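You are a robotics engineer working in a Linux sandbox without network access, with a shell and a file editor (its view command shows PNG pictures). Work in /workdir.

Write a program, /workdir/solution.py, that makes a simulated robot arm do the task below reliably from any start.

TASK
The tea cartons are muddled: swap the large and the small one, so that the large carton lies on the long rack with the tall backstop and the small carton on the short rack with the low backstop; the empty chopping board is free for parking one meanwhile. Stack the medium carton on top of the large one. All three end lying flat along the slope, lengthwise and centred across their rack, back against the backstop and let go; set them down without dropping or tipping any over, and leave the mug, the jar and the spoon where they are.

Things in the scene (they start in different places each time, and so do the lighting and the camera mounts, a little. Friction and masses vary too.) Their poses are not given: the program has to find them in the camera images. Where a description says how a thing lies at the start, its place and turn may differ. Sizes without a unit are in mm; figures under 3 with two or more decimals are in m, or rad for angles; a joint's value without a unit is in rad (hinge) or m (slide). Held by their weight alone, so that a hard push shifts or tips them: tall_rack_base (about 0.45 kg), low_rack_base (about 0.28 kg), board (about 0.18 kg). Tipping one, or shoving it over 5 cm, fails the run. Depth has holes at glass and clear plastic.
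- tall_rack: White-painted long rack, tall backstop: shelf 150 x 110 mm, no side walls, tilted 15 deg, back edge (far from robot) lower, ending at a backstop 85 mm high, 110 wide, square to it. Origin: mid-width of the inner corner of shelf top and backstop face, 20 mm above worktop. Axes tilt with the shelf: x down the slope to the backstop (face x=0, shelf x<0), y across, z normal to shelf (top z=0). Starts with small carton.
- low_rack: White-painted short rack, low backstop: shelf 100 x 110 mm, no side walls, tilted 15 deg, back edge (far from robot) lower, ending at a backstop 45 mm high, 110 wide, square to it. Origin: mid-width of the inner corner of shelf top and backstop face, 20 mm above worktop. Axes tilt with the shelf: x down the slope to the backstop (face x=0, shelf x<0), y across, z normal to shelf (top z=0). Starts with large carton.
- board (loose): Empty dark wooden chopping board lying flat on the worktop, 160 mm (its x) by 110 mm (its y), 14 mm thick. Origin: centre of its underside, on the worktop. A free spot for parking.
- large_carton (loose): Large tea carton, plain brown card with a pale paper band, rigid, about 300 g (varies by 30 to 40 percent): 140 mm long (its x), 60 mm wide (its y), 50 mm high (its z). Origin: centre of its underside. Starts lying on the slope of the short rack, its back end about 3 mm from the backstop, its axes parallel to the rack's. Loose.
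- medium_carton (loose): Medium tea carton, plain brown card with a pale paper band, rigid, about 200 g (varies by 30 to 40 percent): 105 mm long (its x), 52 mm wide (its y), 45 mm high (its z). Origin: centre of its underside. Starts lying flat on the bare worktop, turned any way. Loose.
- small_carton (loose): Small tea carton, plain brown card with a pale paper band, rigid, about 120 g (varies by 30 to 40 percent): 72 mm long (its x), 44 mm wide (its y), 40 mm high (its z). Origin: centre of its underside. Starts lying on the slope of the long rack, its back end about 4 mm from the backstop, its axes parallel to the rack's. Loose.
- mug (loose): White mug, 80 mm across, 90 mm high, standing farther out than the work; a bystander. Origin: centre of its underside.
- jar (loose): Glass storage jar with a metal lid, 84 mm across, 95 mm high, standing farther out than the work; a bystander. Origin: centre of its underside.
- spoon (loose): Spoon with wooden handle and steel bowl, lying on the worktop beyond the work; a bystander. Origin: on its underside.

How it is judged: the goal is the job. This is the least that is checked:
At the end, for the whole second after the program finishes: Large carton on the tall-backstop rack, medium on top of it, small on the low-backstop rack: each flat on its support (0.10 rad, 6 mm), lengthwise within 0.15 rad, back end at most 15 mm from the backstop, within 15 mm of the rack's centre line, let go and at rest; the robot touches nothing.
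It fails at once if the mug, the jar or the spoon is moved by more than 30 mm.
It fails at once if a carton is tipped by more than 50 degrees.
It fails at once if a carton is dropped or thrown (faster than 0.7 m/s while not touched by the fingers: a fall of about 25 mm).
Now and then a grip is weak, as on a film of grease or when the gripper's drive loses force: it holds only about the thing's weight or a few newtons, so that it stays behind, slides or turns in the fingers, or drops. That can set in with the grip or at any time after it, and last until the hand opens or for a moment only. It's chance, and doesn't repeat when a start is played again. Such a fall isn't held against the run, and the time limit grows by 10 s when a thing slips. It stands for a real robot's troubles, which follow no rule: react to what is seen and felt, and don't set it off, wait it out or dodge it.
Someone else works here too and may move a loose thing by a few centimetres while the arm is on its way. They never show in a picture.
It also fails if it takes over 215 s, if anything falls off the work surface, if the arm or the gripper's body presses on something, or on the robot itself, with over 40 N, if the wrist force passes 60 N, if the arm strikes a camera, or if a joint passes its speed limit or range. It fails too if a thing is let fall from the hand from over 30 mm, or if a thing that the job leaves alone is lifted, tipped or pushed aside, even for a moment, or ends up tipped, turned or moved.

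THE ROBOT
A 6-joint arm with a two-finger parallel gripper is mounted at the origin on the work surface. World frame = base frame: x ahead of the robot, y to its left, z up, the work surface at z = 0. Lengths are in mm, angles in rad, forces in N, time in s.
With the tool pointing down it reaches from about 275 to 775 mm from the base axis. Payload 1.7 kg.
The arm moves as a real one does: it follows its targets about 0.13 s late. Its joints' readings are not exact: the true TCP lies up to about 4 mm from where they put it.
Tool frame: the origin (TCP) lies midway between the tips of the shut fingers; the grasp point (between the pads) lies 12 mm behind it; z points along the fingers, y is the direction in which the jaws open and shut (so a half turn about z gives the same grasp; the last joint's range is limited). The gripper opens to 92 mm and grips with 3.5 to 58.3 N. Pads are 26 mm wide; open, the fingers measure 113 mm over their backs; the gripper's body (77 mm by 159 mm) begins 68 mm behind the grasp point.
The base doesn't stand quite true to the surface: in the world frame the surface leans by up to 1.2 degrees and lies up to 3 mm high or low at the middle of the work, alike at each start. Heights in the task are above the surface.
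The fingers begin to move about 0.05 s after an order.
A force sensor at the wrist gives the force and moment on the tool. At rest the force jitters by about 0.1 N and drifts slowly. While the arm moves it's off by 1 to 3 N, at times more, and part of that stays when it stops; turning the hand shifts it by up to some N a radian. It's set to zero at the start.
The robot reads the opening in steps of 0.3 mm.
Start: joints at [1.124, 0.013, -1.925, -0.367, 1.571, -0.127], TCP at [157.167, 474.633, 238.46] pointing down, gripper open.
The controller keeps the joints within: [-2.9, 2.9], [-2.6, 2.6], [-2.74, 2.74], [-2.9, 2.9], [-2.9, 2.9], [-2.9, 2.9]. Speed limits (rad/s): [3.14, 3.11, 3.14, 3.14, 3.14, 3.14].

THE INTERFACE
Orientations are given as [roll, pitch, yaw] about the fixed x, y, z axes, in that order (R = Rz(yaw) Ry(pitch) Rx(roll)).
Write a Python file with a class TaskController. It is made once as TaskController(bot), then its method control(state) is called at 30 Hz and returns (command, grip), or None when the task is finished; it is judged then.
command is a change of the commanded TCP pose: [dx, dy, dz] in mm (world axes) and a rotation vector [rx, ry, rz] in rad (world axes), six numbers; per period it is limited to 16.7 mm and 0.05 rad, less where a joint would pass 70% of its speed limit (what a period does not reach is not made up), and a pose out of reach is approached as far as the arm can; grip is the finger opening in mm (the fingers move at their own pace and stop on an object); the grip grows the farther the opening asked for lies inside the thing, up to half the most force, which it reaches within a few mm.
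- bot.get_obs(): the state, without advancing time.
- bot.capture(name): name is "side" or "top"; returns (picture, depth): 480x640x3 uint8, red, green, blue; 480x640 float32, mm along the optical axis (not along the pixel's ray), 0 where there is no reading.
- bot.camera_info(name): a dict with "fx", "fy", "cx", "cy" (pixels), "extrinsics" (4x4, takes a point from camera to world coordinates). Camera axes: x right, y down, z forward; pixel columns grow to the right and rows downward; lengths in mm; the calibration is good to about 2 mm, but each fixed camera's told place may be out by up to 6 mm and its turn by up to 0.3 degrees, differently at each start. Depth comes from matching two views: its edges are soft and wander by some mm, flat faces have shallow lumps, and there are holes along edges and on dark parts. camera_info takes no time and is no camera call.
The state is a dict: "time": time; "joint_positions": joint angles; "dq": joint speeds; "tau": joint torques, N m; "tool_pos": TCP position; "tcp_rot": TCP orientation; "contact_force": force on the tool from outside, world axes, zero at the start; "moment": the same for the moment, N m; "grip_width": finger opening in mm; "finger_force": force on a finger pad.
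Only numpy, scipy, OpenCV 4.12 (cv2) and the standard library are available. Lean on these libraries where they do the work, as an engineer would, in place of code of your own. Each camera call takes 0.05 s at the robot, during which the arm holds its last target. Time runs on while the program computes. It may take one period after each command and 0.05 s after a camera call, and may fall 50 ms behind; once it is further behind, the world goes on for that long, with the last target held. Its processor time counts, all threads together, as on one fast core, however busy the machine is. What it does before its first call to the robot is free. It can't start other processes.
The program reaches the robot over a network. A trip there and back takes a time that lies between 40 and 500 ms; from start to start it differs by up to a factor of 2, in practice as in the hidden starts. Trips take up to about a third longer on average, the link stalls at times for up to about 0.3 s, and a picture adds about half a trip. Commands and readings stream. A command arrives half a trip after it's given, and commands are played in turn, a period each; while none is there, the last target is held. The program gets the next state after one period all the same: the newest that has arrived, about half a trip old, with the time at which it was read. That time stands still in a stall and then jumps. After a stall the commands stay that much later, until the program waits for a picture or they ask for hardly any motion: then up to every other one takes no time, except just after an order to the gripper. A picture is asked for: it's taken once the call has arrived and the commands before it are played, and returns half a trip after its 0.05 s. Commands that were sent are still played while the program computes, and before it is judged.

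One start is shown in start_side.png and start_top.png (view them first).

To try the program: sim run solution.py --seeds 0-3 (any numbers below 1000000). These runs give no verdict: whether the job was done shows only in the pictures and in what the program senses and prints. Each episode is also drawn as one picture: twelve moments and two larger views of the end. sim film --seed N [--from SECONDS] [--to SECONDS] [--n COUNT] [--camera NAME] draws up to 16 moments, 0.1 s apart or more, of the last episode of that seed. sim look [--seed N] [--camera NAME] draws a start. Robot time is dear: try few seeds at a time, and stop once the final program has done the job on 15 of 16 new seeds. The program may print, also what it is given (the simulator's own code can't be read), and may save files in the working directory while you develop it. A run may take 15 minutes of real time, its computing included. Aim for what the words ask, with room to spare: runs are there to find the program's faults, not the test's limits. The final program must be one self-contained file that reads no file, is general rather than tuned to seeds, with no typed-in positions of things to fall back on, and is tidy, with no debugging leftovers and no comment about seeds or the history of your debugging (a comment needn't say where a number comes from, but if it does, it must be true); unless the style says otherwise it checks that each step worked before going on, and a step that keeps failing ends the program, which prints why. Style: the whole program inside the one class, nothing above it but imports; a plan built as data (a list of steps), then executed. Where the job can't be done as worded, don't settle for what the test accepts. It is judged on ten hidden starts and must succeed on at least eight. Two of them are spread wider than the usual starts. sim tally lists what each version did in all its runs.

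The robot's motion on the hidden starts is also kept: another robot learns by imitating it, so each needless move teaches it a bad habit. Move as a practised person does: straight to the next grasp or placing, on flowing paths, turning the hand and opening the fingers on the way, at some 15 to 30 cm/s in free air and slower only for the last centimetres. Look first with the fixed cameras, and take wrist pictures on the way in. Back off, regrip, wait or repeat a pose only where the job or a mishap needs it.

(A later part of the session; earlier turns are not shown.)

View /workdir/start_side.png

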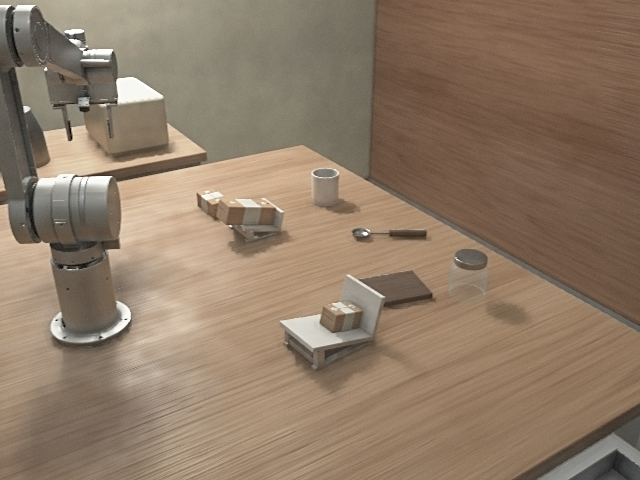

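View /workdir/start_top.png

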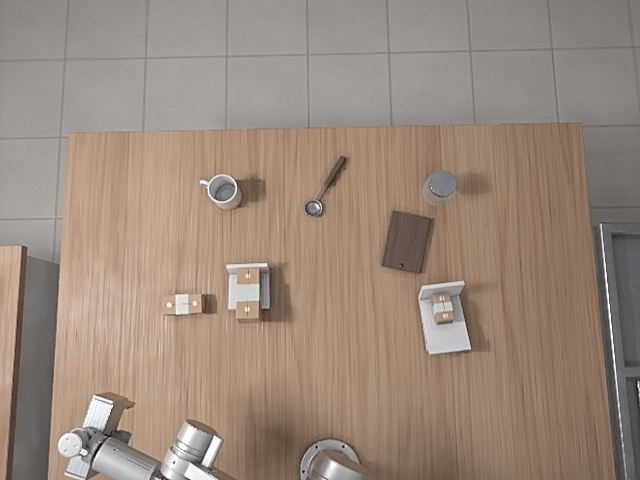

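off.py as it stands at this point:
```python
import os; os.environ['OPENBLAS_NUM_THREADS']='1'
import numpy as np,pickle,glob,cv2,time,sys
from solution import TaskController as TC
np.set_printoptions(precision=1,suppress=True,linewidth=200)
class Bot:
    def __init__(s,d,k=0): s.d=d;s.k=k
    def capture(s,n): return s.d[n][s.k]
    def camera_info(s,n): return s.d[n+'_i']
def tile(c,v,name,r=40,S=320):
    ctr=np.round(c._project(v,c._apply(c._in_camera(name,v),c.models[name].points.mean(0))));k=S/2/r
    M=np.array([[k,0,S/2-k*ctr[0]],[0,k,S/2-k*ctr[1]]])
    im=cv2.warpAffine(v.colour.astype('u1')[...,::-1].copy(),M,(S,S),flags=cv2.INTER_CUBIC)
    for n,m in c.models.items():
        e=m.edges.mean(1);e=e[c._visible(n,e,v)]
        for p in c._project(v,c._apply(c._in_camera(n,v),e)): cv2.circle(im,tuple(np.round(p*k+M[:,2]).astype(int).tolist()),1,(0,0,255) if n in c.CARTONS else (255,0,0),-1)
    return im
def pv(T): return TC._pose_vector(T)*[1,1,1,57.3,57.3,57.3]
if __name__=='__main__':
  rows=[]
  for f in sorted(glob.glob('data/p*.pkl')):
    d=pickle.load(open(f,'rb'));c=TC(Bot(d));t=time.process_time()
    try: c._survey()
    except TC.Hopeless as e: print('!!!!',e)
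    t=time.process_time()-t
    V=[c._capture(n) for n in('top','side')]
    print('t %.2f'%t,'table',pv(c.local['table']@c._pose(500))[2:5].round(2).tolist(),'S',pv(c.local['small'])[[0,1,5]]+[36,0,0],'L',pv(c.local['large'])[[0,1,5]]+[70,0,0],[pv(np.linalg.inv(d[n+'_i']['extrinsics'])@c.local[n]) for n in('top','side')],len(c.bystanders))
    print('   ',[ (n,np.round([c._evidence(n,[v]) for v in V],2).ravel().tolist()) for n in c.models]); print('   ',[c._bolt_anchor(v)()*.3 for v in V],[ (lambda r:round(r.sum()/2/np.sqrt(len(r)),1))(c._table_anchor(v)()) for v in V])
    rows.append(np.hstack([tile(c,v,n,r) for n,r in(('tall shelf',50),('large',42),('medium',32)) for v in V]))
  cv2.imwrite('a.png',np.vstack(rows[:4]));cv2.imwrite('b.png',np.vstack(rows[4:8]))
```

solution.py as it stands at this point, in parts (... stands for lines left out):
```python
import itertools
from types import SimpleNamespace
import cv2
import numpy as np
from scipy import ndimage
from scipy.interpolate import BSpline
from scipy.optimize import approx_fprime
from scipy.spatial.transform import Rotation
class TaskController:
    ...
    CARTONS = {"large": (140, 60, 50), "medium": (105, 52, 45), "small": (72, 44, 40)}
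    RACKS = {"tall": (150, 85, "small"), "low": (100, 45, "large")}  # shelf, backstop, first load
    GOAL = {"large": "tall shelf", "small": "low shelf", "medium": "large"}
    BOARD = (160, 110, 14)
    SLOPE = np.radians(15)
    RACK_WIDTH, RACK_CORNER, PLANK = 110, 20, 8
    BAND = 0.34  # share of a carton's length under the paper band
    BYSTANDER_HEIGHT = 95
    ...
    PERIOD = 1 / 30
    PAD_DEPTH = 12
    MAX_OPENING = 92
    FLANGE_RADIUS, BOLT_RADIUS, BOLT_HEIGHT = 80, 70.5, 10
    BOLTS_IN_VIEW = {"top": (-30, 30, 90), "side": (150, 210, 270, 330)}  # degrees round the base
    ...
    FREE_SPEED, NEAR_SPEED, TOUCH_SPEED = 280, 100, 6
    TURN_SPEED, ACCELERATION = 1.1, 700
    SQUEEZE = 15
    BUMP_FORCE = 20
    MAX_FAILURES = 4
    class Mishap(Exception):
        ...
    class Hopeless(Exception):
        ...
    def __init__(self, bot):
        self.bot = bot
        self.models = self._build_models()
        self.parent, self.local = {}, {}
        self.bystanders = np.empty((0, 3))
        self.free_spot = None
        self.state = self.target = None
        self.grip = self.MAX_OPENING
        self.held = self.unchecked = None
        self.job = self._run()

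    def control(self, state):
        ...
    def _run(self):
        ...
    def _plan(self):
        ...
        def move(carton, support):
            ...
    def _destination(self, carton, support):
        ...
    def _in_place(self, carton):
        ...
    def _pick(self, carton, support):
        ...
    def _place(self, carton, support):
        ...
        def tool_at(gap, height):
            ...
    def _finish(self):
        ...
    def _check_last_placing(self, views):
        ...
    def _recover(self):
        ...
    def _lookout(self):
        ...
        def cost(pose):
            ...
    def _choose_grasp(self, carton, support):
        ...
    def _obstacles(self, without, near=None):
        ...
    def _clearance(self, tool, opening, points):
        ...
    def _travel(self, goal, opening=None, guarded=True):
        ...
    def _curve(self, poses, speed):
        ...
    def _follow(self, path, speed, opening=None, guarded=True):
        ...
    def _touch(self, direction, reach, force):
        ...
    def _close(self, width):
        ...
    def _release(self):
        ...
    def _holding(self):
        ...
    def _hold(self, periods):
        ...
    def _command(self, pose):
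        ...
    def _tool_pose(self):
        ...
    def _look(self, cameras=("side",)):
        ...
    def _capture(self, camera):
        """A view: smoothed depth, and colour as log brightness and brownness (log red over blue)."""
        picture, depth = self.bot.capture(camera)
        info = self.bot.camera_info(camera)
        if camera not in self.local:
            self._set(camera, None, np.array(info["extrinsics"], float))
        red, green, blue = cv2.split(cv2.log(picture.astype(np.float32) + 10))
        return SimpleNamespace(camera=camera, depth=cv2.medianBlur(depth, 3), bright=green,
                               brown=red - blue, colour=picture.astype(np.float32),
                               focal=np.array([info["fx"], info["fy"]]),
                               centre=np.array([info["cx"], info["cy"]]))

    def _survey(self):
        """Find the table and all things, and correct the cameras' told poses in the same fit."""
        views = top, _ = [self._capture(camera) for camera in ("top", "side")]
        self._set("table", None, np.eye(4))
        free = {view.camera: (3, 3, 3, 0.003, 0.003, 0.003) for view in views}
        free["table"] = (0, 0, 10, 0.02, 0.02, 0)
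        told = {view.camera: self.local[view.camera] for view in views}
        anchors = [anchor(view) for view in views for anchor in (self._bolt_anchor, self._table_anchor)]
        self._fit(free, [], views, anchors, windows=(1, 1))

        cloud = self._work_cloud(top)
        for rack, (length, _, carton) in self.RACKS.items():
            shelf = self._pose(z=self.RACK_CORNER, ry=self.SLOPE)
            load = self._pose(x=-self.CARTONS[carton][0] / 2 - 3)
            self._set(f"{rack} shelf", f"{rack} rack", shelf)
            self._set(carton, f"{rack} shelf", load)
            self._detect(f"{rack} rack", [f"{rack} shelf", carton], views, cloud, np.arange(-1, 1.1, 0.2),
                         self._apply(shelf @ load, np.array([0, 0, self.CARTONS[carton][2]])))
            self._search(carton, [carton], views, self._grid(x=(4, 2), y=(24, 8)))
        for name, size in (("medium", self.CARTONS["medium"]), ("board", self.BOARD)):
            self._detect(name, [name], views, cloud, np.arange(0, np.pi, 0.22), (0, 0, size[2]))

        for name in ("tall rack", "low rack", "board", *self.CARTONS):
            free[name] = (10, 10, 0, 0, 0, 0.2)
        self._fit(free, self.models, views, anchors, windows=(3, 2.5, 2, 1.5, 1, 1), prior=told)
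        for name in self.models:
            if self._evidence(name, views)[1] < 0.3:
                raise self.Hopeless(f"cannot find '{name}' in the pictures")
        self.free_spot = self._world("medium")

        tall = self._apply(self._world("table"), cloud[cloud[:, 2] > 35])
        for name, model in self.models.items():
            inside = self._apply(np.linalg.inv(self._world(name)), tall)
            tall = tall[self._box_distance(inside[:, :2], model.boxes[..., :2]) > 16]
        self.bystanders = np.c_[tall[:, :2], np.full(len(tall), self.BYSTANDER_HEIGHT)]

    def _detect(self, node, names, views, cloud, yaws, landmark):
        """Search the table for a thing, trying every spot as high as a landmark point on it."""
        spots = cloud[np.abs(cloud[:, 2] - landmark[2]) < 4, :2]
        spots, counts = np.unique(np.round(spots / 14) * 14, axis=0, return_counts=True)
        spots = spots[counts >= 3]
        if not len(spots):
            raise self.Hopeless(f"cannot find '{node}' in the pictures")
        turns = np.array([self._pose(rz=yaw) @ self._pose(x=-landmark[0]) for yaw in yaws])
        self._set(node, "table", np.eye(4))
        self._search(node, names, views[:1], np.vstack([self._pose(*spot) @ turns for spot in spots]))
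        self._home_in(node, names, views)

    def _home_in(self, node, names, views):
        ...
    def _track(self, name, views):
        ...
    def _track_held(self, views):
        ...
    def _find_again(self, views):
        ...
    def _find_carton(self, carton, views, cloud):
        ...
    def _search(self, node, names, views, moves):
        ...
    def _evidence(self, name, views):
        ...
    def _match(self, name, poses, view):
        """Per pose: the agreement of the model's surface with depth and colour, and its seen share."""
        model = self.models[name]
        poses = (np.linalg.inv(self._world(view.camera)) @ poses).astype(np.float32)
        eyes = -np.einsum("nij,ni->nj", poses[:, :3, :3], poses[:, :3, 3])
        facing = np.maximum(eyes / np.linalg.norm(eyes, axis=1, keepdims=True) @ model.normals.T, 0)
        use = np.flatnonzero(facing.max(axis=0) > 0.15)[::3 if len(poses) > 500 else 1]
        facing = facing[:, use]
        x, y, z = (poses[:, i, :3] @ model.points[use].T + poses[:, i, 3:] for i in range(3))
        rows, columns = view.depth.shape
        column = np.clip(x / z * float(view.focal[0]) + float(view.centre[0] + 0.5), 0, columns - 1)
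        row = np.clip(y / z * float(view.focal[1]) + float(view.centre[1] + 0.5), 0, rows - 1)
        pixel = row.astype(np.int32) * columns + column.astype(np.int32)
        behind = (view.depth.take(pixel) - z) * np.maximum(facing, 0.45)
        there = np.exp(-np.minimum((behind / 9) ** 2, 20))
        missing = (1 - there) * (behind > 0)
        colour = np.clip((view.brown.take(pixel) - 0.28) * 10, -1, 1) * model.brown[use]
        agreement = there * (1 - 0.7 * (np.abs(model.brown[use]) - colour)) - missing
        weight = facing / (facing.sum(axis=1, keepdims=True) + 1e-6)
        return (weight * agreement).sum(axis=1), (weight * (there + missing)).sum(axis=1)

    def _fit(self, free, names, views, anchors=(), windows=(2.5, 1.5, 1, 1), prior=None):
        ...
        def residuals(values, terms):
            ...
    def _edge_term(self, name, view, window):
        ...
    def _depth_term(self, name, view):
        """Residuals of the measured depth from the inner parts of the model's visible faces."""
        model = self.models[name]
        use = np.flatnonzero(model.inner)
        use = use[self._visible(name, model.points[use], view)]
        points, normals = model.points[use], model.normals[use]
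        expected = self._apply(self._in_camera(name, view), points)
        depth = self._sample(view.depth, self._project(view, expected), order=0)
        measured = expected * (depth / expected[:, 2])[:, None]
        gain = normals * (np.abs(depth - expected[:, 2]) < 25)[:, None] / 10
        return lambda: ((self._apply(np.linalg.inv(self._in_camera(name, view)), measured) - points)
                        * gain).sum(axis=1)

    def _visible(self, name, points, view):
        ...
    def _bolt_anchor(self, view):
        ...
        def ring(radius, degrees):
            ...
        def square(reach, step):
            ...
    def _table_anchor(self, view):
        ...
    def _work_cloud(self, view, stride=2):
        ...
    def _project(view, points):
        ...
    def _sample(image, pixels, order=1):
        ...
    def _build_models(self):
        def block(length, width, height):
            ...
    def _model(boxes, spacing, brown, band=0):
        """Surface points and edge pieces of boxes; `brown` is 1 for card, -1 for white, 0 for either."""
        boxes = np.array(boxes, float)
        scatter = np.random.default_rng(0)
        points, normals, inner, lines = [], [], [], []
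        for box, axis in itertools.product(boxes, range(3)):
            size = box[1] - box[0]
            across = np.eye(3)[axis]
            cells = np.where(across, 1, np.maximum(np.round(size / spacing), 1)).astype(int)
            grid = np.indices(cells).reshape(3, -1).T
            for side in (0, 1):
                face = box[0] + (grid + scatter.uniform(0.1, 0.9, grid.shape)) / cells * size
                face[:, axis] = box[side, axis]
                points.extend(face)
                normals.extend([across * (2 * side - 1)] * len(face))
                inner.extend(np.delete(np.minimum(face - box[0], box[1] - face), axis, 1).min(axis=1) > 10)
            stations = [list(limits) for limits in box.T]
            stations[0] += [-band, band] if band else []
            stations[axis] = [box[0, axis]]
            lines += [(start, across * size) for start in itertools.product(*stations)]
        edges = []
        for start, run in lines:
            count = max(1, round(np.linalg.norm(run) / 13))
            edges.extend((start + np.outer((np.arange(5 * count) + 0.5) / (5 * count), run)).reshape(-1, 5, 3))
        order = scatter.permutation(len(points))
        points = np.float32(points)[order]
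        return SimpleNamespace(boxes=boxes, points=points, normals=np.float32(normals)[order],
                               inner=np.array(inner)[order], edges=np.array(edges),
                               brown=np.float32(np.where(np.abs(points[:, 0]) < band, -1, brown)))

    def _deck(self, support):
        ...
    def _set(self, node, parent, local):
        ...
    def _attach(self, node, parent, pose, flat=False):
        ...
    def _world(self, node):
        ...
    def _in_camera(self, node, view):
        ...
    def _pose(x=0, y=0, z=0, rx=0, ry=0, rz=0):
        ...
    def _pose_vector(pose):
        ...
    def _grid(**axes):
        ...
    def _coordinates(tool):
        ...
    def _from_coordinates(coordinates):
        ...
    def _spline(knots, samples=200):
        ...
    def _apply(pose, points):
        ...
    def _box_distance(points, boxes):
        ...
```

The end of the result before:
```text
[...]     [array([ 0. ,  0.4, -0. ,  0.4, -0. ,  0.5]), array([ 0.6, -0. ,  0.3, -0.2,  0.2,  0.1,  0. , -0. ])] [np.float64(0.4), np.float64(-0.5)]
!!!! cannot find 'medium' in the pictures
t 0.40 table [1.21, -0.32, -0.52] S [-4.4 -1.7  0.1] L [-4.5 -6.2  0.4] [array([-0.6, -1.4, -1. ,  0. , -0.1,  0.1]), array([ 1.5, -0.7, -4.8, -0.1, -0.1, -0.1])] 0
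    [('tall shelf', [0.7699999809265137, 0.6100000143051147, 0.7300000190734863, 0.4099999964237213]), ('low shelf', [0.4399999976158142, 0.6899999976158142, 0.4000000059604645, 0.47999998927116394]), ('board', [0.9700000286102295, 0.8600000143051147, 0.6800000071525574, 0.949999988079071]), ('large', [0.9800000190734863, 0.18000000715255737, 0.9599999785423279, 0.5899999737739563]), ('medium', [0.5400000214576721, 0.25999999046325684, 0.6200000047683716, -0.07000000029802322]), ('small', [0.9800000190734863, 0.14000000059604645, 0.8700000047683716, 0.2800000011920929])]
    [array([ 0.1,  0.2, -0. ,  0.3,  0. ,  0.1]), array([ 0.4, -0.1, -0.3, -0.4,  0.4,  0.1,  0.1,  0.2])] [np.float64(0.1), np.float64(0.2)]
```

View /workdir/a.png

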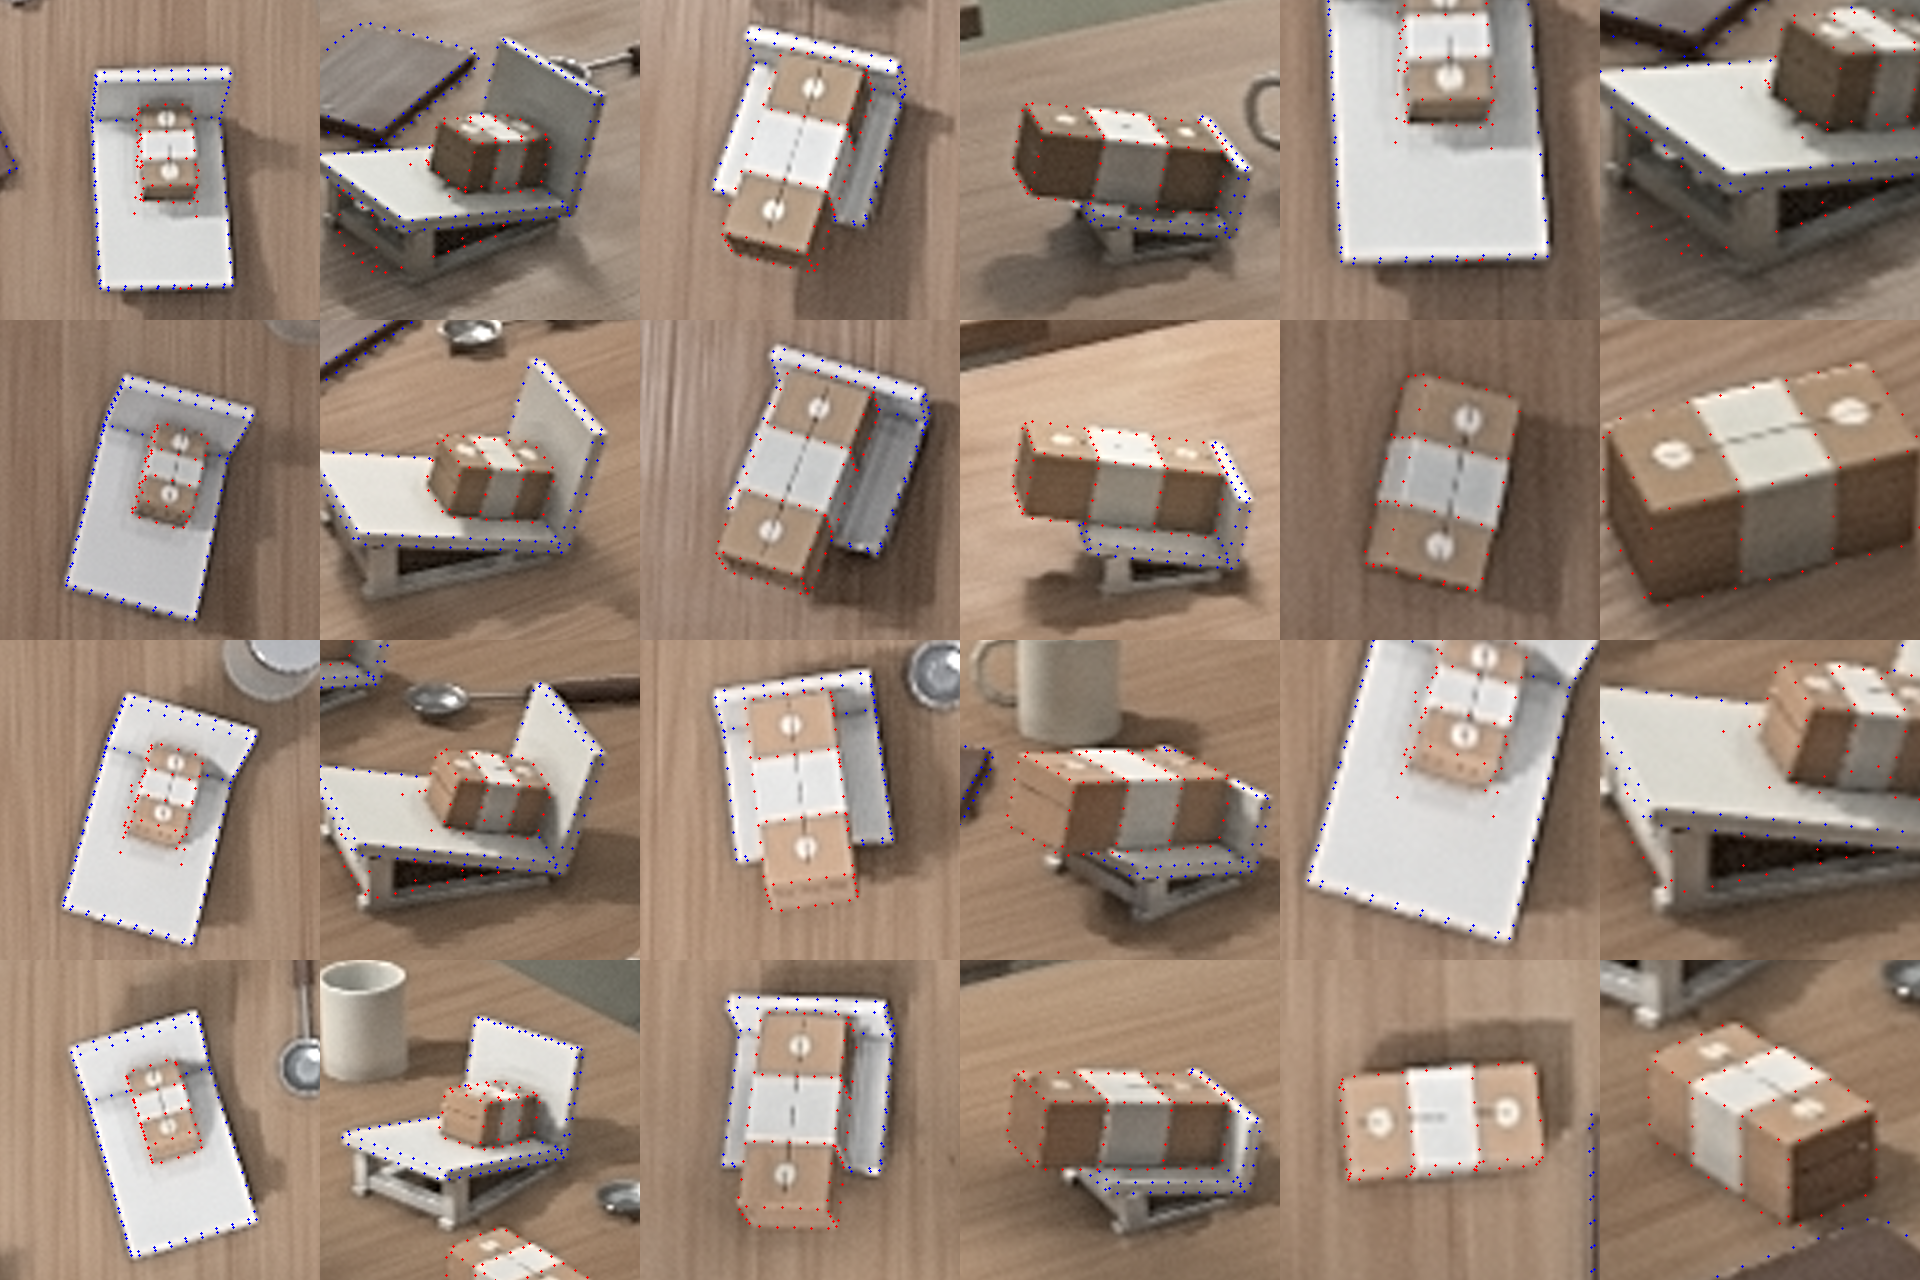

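```bash
cd /workdir; cat > ed.py <<'E'
def rep(*pairs,f='solution.py'):
    s=open(f).read()
    for a,b in zip(pairs[::2],pairs[1::2]):
        assert s.count(a)==1,(s.count(a),a)
        s=s.replace(a,b)
    open(f,'w').write(s)
E
python3 - <<'E'
from ed import rep
rep("points, normals, inner, lines = [], [], [], []","points, normals, inset, lines = [], [], [], []",
"inner.extend(np.delete(np.minimum(face - box[0], box[1] - face), axis, 1).min(axis=1) > 10)","inset.extend(np.delete(np.minimum(face - box[0], box[1] - face), axis, 1).min(axis=1))",
"inner=np.array(inner)[order]","inset=np.float32(inset)[order]",
"np.flatnonzero(model.inner)","np.flatnonzero(model.inset > 12)",
"        there = np.exp(-np.minimum((behind / 9) ** 2, 20))\n","        leeway = 9 + (behind > 0) * 40 * np.exp(-model.inset[use] / 4)  # depth sags near edges\n        there = np.exp(-np.minimum((behind / leeway) ** 2, 20))\n",
"(view.brown.take(pixel) - 0.28)","(view.brown.take(pixel) - view.pale_limit)",
"""        return SimpleNamespace(camera=camera, depth=cv2.medianBlur(depth, 3), bright=green,
                               brown=red - blue, colour=picture.astype(np.float32),
""","""        return SimpleNamespace(camera=camera, depth=cv2.medianBlur(depth, 3), bright=green,
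                               brown=red - blue, pale_limit=0.24, colour=picture.astype(np.float32),
""",
"""        tall = self._apply(self._world("table"), cloud[cloud[:, 2] > 35])
        for name, model in self.models.items():
            inside = self._apply(np.linalg.inv(self._world(name)), tall)
            tall = tall[self._box_distance(inside[:, :2], model.boxes[..., :2]) > 16]
        self.bystanders = np.c_[tall[:, :2], np.full(len(tall), self.BYSTANDER_HEIGHT)]
""","""        tall = self._unexplained(cloud[cloud[:, 2] > 35])
        self.bystanders = np.c_[tall[:, :2], np.full(len(tall), self.BYSTANDER_HEIGHT)]

    def _unexplained(self, cloud):
        \"\"\"The points of a work cloud that lie clear of the outlines of the things found so far.\"\"\"
        for name in self.models.keys() & self.local.keys():
            inside = self._apply(np.linalg.inv(self._world(name)) @ self._world("table"), cloud)
            cloud = cloud[self._box_distance(inside[:, :2], self.models[name].boxes[..., :2]) > 16]
        return cloud
""",
"spots = cloud[np.abs(cloud[:, 2] - landmark[2]) < 4, :2]","spots = self._unexplained(cloud[np.abs(cloud[:, 2] - landmark[2]) < min(8, landmark[2] / 3)])[:, :2]",
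"""            self._set(f"{rack} shelf", f"{rack} rack", shelf)
""","""            self._set(f"{rack} rack", "table", np.eye(4))
            self._set(f"{rack} shelf", f"{rack} rack", shelf)
""")
rep("np.round([c._evidence(n,[v]) for v in V],2).ravel().tolist()) for n in c.models]); print('   ',[c._bolt_anchor(v)()*.3 for v in V],[ (lambda r:round(r.sum()/2/np.sqrt(len(r)),1))(c._table_anchor(v)()) for v in V])",
"""(100*np.array([c._evidence(n,[v]) for v in V])).astype(int).ravel().tolist()) for n in c.models])
    o=[]
    for v in V:
      for n in c.CARTONS:
        m=c.models[n];k=c._visible(n,m.points,v);b=c._sample(v.brown,c._project(v,c._apply(c._in_camera(n,v),m.points)))
        o.append([int(100*np.median(b[k&(m.brown==s)])) for s in(-1,1)])
    print('   ',o)""",f='off.py')
E
python3 off.py
```

View /workdir/b.png

```text
t 0.41 table [-0.35, -0.29, -0.42] S [-3.4 -4.7 -0.4] L [-3.2 -3.7 -0.1] [array([-1.4,  0.5,  3.7, -0. , -0.1, -0. ]), array([-1.3, -1.4, -4.5,  0.1, -0.1,  0.1])] 316
    [('tall shelf', [77, 85, 75, 80]), ('low shelf', [43, 85, 48, 54]), ('board', [99, 89, 88, 97]), ('large', [94, 50, 88, 67]), ('medium', [98, 41, 97, 64]), ('small', [96, 26, 97, 58])]
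    [[5, 28], [3, 27], [1, 16], [8, 30], [7, 26], [9, 28]]
t 0.42 table [0.45, -0.23, -0.4] S [-3.6 -7.4 -1.3] L [-3.7  8.8 -0.1] [array([ 1. ,  4.1,  2.4, -0.2, -0. , -0.1]), array([-0.4,  0. , -3.6, -0.2, -0. ,  0.1])] 298
    [('tall shelf', [81, 84, 73, 79]), ('low shelf', [41, 86, 59, 68]), ('board', [98, 89, 96, 95]), ('large', [97, 55, 91, 72]), ('medium', [95, 57, 98, 73]), ('small', [99, 17, 95, 69])]
    [[2, 29], [3, 30], [1, 16], [10, 33], [12, 43], [12, 32]]
t 0.41 table [-1.76, -0.23, -0.35] S [-3.9 -1.4 -0.5] L [-3.6  3.9  0.3] [array([ 2.4,  0.6, -0.1, -0.1,  0. , -0.1]), array([-0.7, -1.8, -0.5,  0. ,  0.1, -0.1])] 333
    [('tall shelf', [77, 88, 77, 82]), ('low shelf', [40, 91, 42, 73]), ('board', [99, 89, 87, 92]), ('large', [98, 55, 84, 73]), ('medium', [98, 51, 95, 81]), ('small', [94, 38, 95, 74])]
    [[1, 29], [3, 31], [2, 18], [10, 36], [12, 43], [10, 33]]
t 0.40 table [0.08, -0.19, -0.54] S [-4.1 -5.8  0.6] L [-4.5 -0.1  0.2] [array([ 3.9, -2.6, -2.8,  0.1,  0.3,  0. ]), array([ 1.5, -3.5, -4.1,  0.1, -0.1, -0.1])] 297
    [('tall shelf', [78, 85, 68, 66]), ('low shelf', [37, 87, 46, 73]), ('board', [96, 93, 98, 96]), ('large', [92, 67, 81, 63]), ('medium', [98, 54, 93, 81]), ('small', [99, 28, 86, 50])]
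    [[6, 31], [5, 27], [3, 16], [10, 36], [9, 36], [11, 28]]
t 0.39 table [0.58, -0.18, -0.47] S [ -3.6 -10.1  -0.8] L [-4.2  7.9  0.8] [array([ 2.2, -0.5, -1.8,  0. , -0. , -0.2]), array([-1.1, -0.3,  2.9, -0.1,  0.1, -0. ])] 310
    [('tall shelf', [80, 85, 73, 87]), ('low shelf', [39, 87, 53, 78]), ('board', [98, 94, 85, 95]), ('large', [95, 52, 93, 74]), ('medium', [94, 37, 94, 63]), ('small', [98, 28, 92, 61])]
    [[2, 25], [6, 30], [4, 19], [12, 34], [12, 42], [12, 32]]
t 0.39 table [-0.28, -0.07, -0.4] S [-4.9  2.6 -0. ] L [-4.3  3.5  0.1] [array([ 2.3, -2.1,  0.6,  0.1, -0.1, -0.3]), array([-1.7, -2.1,  1.9,  0. ,  0.2, -0.1])] 307
    [('tall shelf', [77, 85, 79, 82]), ('low shelf', [38, 85, 48, 72]), ('board', [98, 90, 98, 96]), ('large', [94, 58, 90, 68]), ('medium', [96, 48, 99, 79]), ('small', [99, 25, 90, 58])]
    [[2, 29], [5, 29], [3, 17], [10, 33], [10, 33], [10, 28]]
t 0.39 table [1.14, -0.22, -0.58] S [-4.1 11.8 -0.1] L [-3.1  1.9 -0.6] [array([-1.8, -2.4, -4.3, -0. , -0.1, -0.1]), array([ 3.2,  0.2, -5.2,  0.1,  0.1, -0.1])] 320
    [('tall shelf', [78, 91, 75, 66]), ('low shelf', [42, 86, 40, 64]), ('board', [98, 86, 96, 97]), ('large', [94, 46, 90, 70]), ('medium', [99, 43, 92, 58]), ('small', [99, 30, 93, 52])]
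    [[0, 23], [4, 30], [2, 22], [10, 30], [9, 30], [8, 27]]
t 0.38 table [1.33, -0.33, -0.51] S [-4.2 -1.7 -0.2] L [-4.6 -6.2  0.4] [array([-0.4, -1.4, -1. ,  0. , -0.1,  0.1]), array([ 1.7, -0.8, -4.9, -0.1, -0.1, -0.1])] 342
    [('tall shelf', [77, 85, 73, 65]), ('low shelf', [44, 89, 40, 56]), ('board', [97, 91, 69, 97]), ('large', [97, 49, 95, 68]), ('medium', [97, 49, 96, 80]), ('small', [98, 34, 86, 60])]
    [[5, 26], [9, 27], [7, 20], [15, 35], [15, 39], [15, 31]]
```

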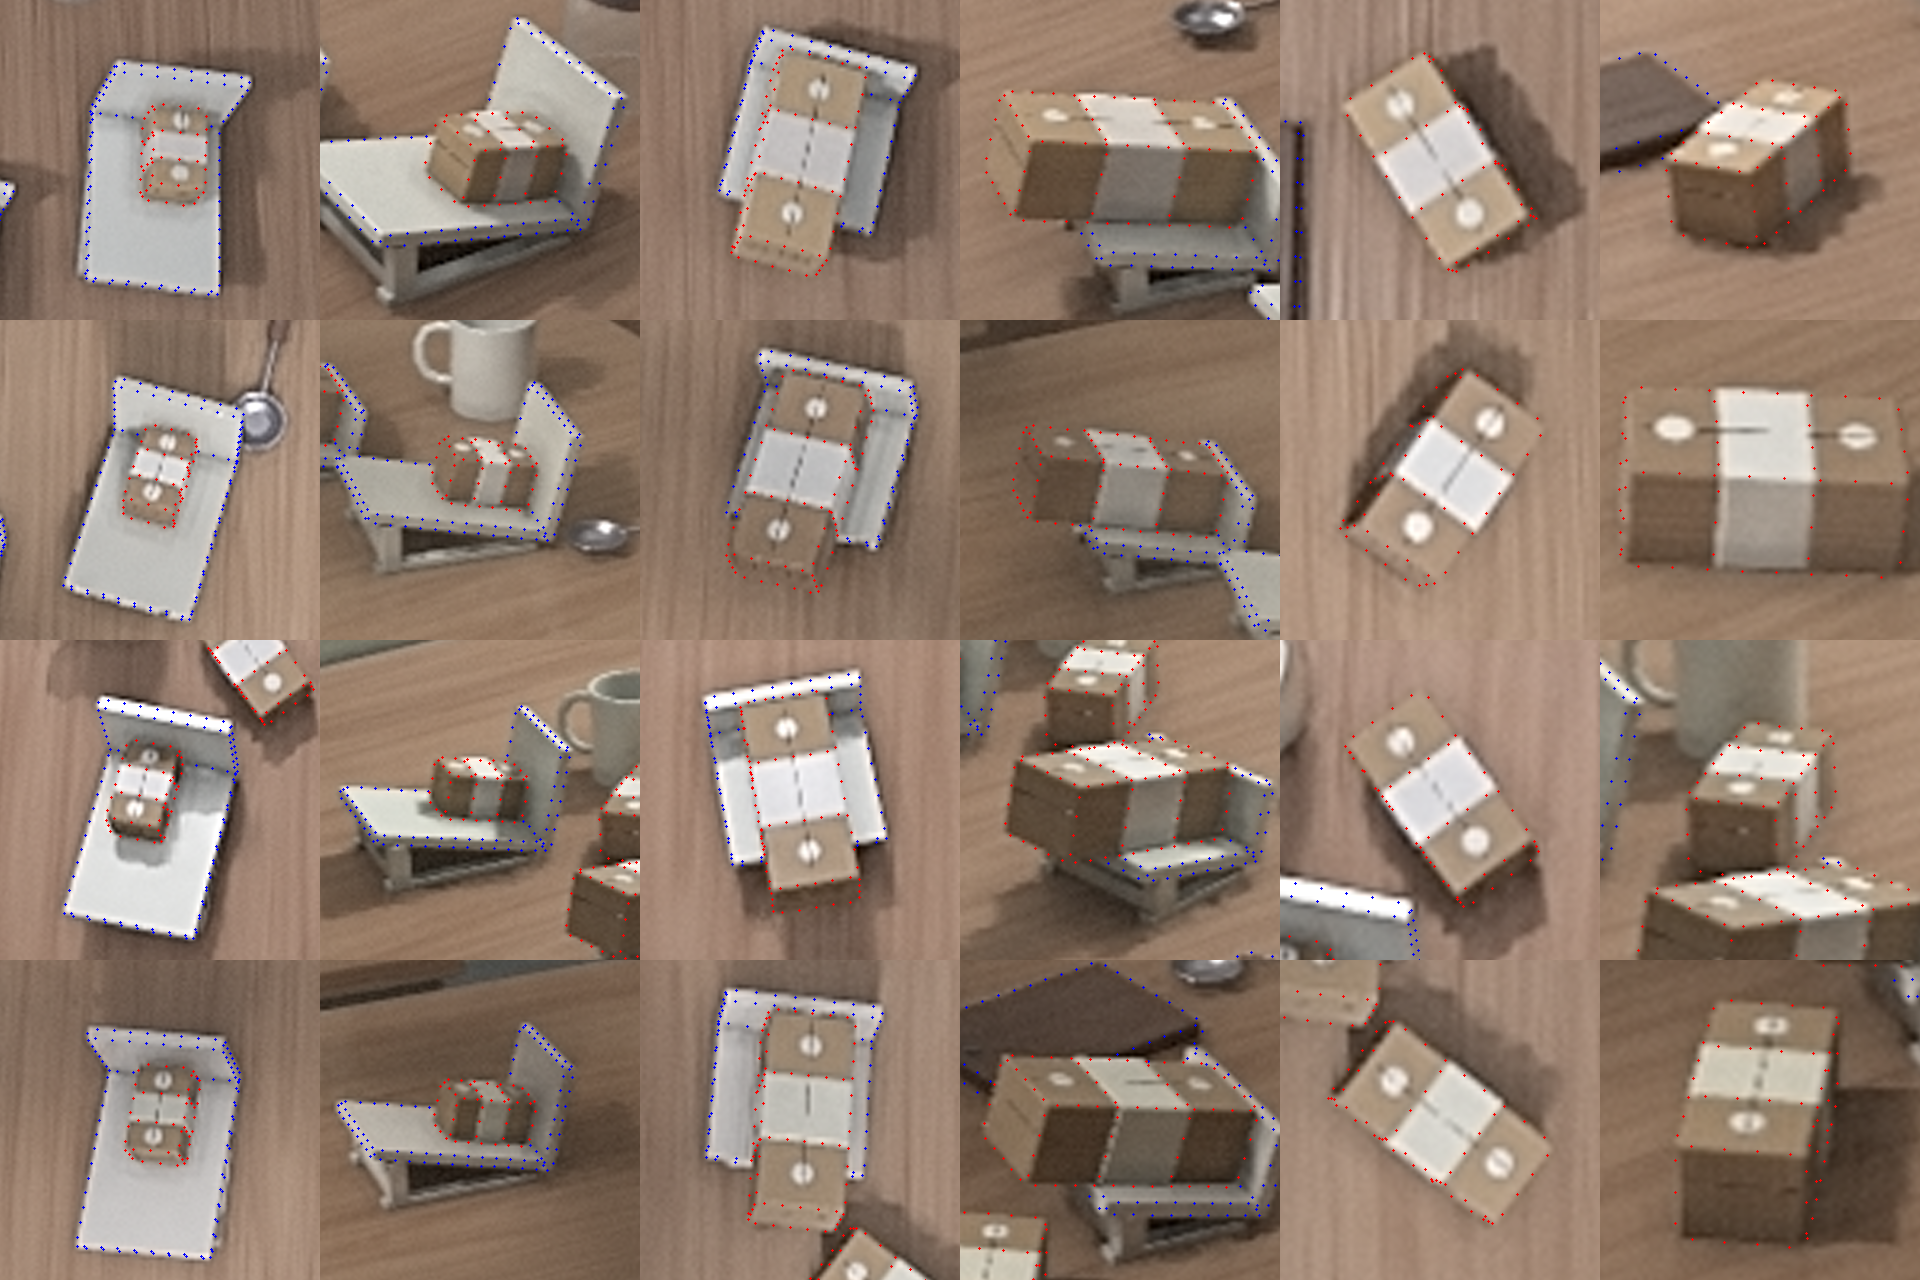

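```bash
cd /workdir; python3 - <<'E'
from ed import rep
rep("pale_limit=0.24, ","","view.pale_limit","self.pale_limit[view.camera]",
"        self.bystanders = np.empty((0, 3))\n","        self.pale_limit = {\"top\": 0.17, \"side\": 0.2}  # brownness that parts paper from card\n        self.bystanders = np.empty((0, 3))\n",
"""prior=told)
""","""prior=told)
        for view in views:
            self._learn_colours(view)
""",
"    def _unexplained(self",'''    def _learn_colours(self, view):
        """Put the pale limit midway between the cartons' paper and card as they look in this light."""
        paper, card = [], []
        for carton in self.CARTONS:
            model = self.models[carton]
            pixels = self._project(view, self._apply(self._in_camera(carton, view), model.points))
            kind = model.brown * self._visible(carton, model.points, view)
            paper.extend(self._sample(view.brown, pixels[kind < 0]))
            card.extend(self._sample(view.brown, pixels[kind > 0]))
        self.pale_limit[view.camera] = float(np.median(paper) + np.median(card)) / 2

    def _unexplained(self''')
E
cat > wrap.py <<'E'

import pickle, time
_Base = TaskController
class _Spy:
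    def __init__(s, bot, c): s.b=bot; s.c=c
    def get_obs(s): return s.b.get_obs()
    def camera_info(s,n): return s.b.camera_info(n)
    def capture(s,n):
        r=s.b.capture(n); c=s.c
        c.pics.append(dict(cam=n,pic=r,info=s.b.camera_info(n),t=c.state['time'],before=(dict(c.parent),dict(c.local)),held=c.held,step=c.step)); return r
class TaskController(_Base):
    def __init__(s, bot):
        s.log=[]; s.pics=[]; s.step=None; s.phase=''
        np.set_printoptions(precision=1,suppress=True,linewidth=200)
        _Base.__init__(s,_Spy(bot,s)); s.id=None
    def pv(s,T): return s._pose_vector(T)*[1,1,1,57.3,57.3,57.3]
    def say(s,*a): print('  %.1f'%s.state['time'],*a)
    def dump(s): pickle.dump((s.log,s.pics),open('data/r%s.pkl'%s.id,'wb'))
    def control(s, st):
        if s.id is None: s.id='%d'%(abs(s.bot.camera_info('top')['extrinsics'][0,3])*1000%1e5); print('id',s.id)
        try: r=_Base.control(s,st)
        except Exception: s.dump(); raise
        for p in s.pics[-3:]: p.setdefault('after',(dict(s.parent),dict(s.local)))
        s.log.append((st,s.target,s.grip,s.phase))
        if r is None or (np.linalg.norm(st['contact_force'])>30 and not hasattr(s,'dd')): s.dd=1; s.dump()
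        if r is None:
            print('END',{c:s.pv(np.linalg.inv(s._destination(c,g))@s._world(c))[[0,1,5]] for c,g in s.GOAL.items()}, 'racks',[s.pv(np.linalg.inv(s.pics[0]['after'][1][k])@s.local[k])[[0,1,5]] for k in('tall rack','low rack')])
        return r
    def _pick(s,*a): s.step=('pick',*a); yield from _Base._pick(s,*a)
    def _place(s,*a): s.step=('place',*a); yield from _Base._place(s,*a)
    def _finish(s): s.step=('finish',); yield from _Base._finish(s)
    def _track(s,n,v):
        b=s._world(n); r=_Base._track(s,n,v); d=s.pv(np.linalg.inv(b)@s._world(n))[[0,1,5]]; e=s._evidence(n,v)
        if VERBOSE or abs(d).max()>2.5 or len(v)>1: s.say('track',n,len(v),d,'%.2f %.2f'%e)
        return r
    def _track_held(s,v):
        n=s.held; b=s._world(n); r=_Base._track_held(s,v); d=s.pv(np.linalg.inv(b)@s._world(n))
        if VERBOSE or abs(d).max()>2.5: s.say('held',n,d,'%.2f %.2f'%s._evidence(n,v),'ff %.1f'%s.state['finger_force'])
        return r
    def _touch(s,d,*a):
        s.phase='touch'; p=s.target[:3,3]; r=yield from _Base._touch(s,d,*a); s.phase=''
        if VERBOSE or not r: s.say('touch',d,r,'%.1f'%((s.target[:3,3]-p)@d))
        return r
E
cat > go.sh <<'E'
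(cat solution.py; echo "VERBOSE=${2:-0}"; cat wrap.py $3) > dbg.py; sim run dbg.py --seeds $1 | sed 's/peaks (.*): {/peaks {/'
E
python3 off.py | grep -v '\[\['| head -4; sh go.sh 0-1 1
```

```text
t 0.47 table [-0.35, -0.29, -0.42] S [-3.4 -4.7 -0.4] L [-3.2 -3.7 -0.1] [array([-1.4,  0.5,  3.7, -0. , -0.1, -0. ]), array([-1.3, -1.4, -4.5,  0.1, -0.1,  0.1])] 316
    [('tall shelf', [77, 80, 75, 69]), ('low shelf', [43, 70, 48, 28]), ('board', [99, 89, 88, 97]), ('large', [94, 77, 88, 68]), ('medium', [98, 72, 97, 67]), ('small', [96, 64, 97, 64])]
t 0.40 table [0.46, -0.23, -0.4] S [-3.6 -7.4 -1.3] L [-3.6  8.8 -0.1] [array([ 1. ,  4.1,  2.4, -0.2, -0. , -0.1]), array([-0.4,  0. , -3.6, -0.2, -0. ,  0.1])] 298
    [('tall shelf', [81, 80, 73, 78]), ('low shelf', [41, 79, 59, 66]), ('board', [98, 89, 96, 94]), ('large', [97, 81, 91, 72]), ('medium', [95, 81, 98, 73]), ('small', [99, 51, 95, 70])]
seed 0: ran (45.7 s, 0.92 s of it while the program computed)
  peaks {'wrist_N': 8.23, 'joint_speed': 0.32}
  printed:
    id 51572
      6.3 track small 1 [0.4 0.8 0.3] 0.83 0.80
      11.3 held small [-0.6  0.1  3.4  0.   0.4 -0. ] 0.60 0.67 ff 29.1
      11.3 track board 1 [ 3.2  0.  -0.1] 0.83 0.88
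      12.2 touch [ 0. -0. -1.] True 0.2
      15.8 track large 1 [ 0.3 -0.8 -0.6] 0.82 0.75
      19.7 held large [-0.9  2.   0.4 -0.   0.3  0. ] 0.84 0.78 ff 29.1
      19.7 track tall shelf 1 [ 0.2 -0.9  0.2] 0.69 0.83
      20.9 touch [ 0.9 -0.3 -0.3] True 1.3
      21.5 touch [-0.2  0.1 -1. ] True 1.8
      25.4 track large 1 [0.8 0.6 0.4] 0.94 0.86
      25.4 track small 1 [ 1.   0.6 -0.2] 0.80 0.80
      29.3 held small [-3.3  1.8  0.  -0.   1.6  0. ] 0.71 0.59 ff 29.1
      29.3 track low shelf 1 [-1.3 -1.  -0. ] 0.71 0.87
      30.7 touch [ 1.   0.1 -0.3] True 0.6
      31.3 touch [-0.3 -0.  -1. ] True 0.6
      35.7 track small 2 [ 2.4 -0.3  0.5] 0.49 0.68
      35.7 track medium 2 [ 0.   0.1 -0.3] 0.66 0.80
      40.4 held medium [-1.9  0.1  1.6 -0.   1.4 -0. ] 0.75 0.59 ff 29.1
      40.4 track large 1 [ 0.4  0.3 -0.1] 0.93 0.87
      41.4 touch [ 0.9 -0.3 -0.3] True -2.0
      42.2 touch [-0.2  0.1 -1. ] True 0.8
      44.1 track large 1 [2.1 0.7 0.5] 0.76 0.88
      44.1 track medium 1 [-0.6  1.6 -1.1] 0.90 0.75
      44.1 track small 1 [ 2.1  0.8 -1.4] 0.82 0.76
    Done: all three cartons are seen in place.
    END {'large': array([2.5, 1.5, 0.7]), 'small': array([ 4.4,  0.5, -0.9]), 'medium': array([-2.3,  3.2, -0.6])} racks [array([ 0.2, -0.9,  0.2]), array([-1.4, -1. , -0. ])]
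seed 1: ran (46.45 s, 0.94 s of it while the program computed)
  peaks {'wrist_N': 13.13, 'joint_speed': 0.39}
  printed:
    id 33919
      5.5 track small 1 [ 0.8  0.4 -0.6] 0.94 0.43
      9.8 held small [ 0.6  0.5  3.  -0.   0.1 -0. ] 0.74 0.68 ff 29.1
      9.8 track board 1 [ 0.6 -0.3  0.6] 0.77 0.97
      10.7 touch [ 0. -0. -1.] True -0.1
      14.6 track large 1 [ 0.2  1.1 -0.1] 0.82 0.78
      18.4 held large [-1.2  2.7  0.5 -0.   0.7 -0. ] 0.77 0.57 ff 29.1
      18.4 track tall shelf 1 [ 0.2 -2.1 -0.5] 0.57 0.73
      19.7 touch [ 0.9  0.2 -0.3] True 1.4
      20.3 touch [-0.2 -0.1 -1. ] True 1.5
      24.3 track large 2 [ 1.  -1.6 -0.1] 0.50 0.83
      24.3 track small 2 [ 0.6 -0.9  0. ] 0.57 0.78
      29.7 held small [ 0.2  0.6  1.8 -0.   0.4 -0. ] 0.74 0.57 ff 29.1
      29.7 track low shelf 1 [-1.1 -0.5  0.5] 0.79 0.81
      30.6 touch [ 1.  -0.  -0.2] True -2.2
      31.7 touch [-0.2  0.  -1. ] True 2.8
      36.5 track small 1 [-0.1  0.6 -0.8] 0.83 0.66
      36.5 track medium 1 [ 0.4 -0.9  0. ] 0.86 0.85
      41.0 held medium [-3.3  2.1  0.7  0.   1.3 -0. ] 0.69 0.64 ff 29.1
      41.0 track large 1 [ 1.5  0.6 -0.1] 0.92 0.75
      41.9 touch [ 0.9  0.2 -0.3] True -2.2
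      42.9 touch [-0.2 -0.1 -1. ] True 1.8
      44.9 track large 1 [1.  0.2 0.2] 0.79 0.81
      44.9 track medium 1 [ 1.1 -0.  -0.8] 0.89 0.62
      44.9 track small 1 [0.1 0.7 0. ] 0.92 0.63
    Done: all three cartons are seen in place.
    END {'large': array([ 3.1, -1.4, -0.2]), 'small': array([-3.9,  1.6, -0.7]), 'medium': array([-1.9,  0.8, -0.6])} racks [array([ 0.2, -2.1, -0.5]), array([-1.2, -0.5,  0.6])]
seed 0 drawn, picture: /workdir/pics/film_10_0.png
seed 1 drawn, picture: /workdir/pics/film_10_1.png
2 run
```

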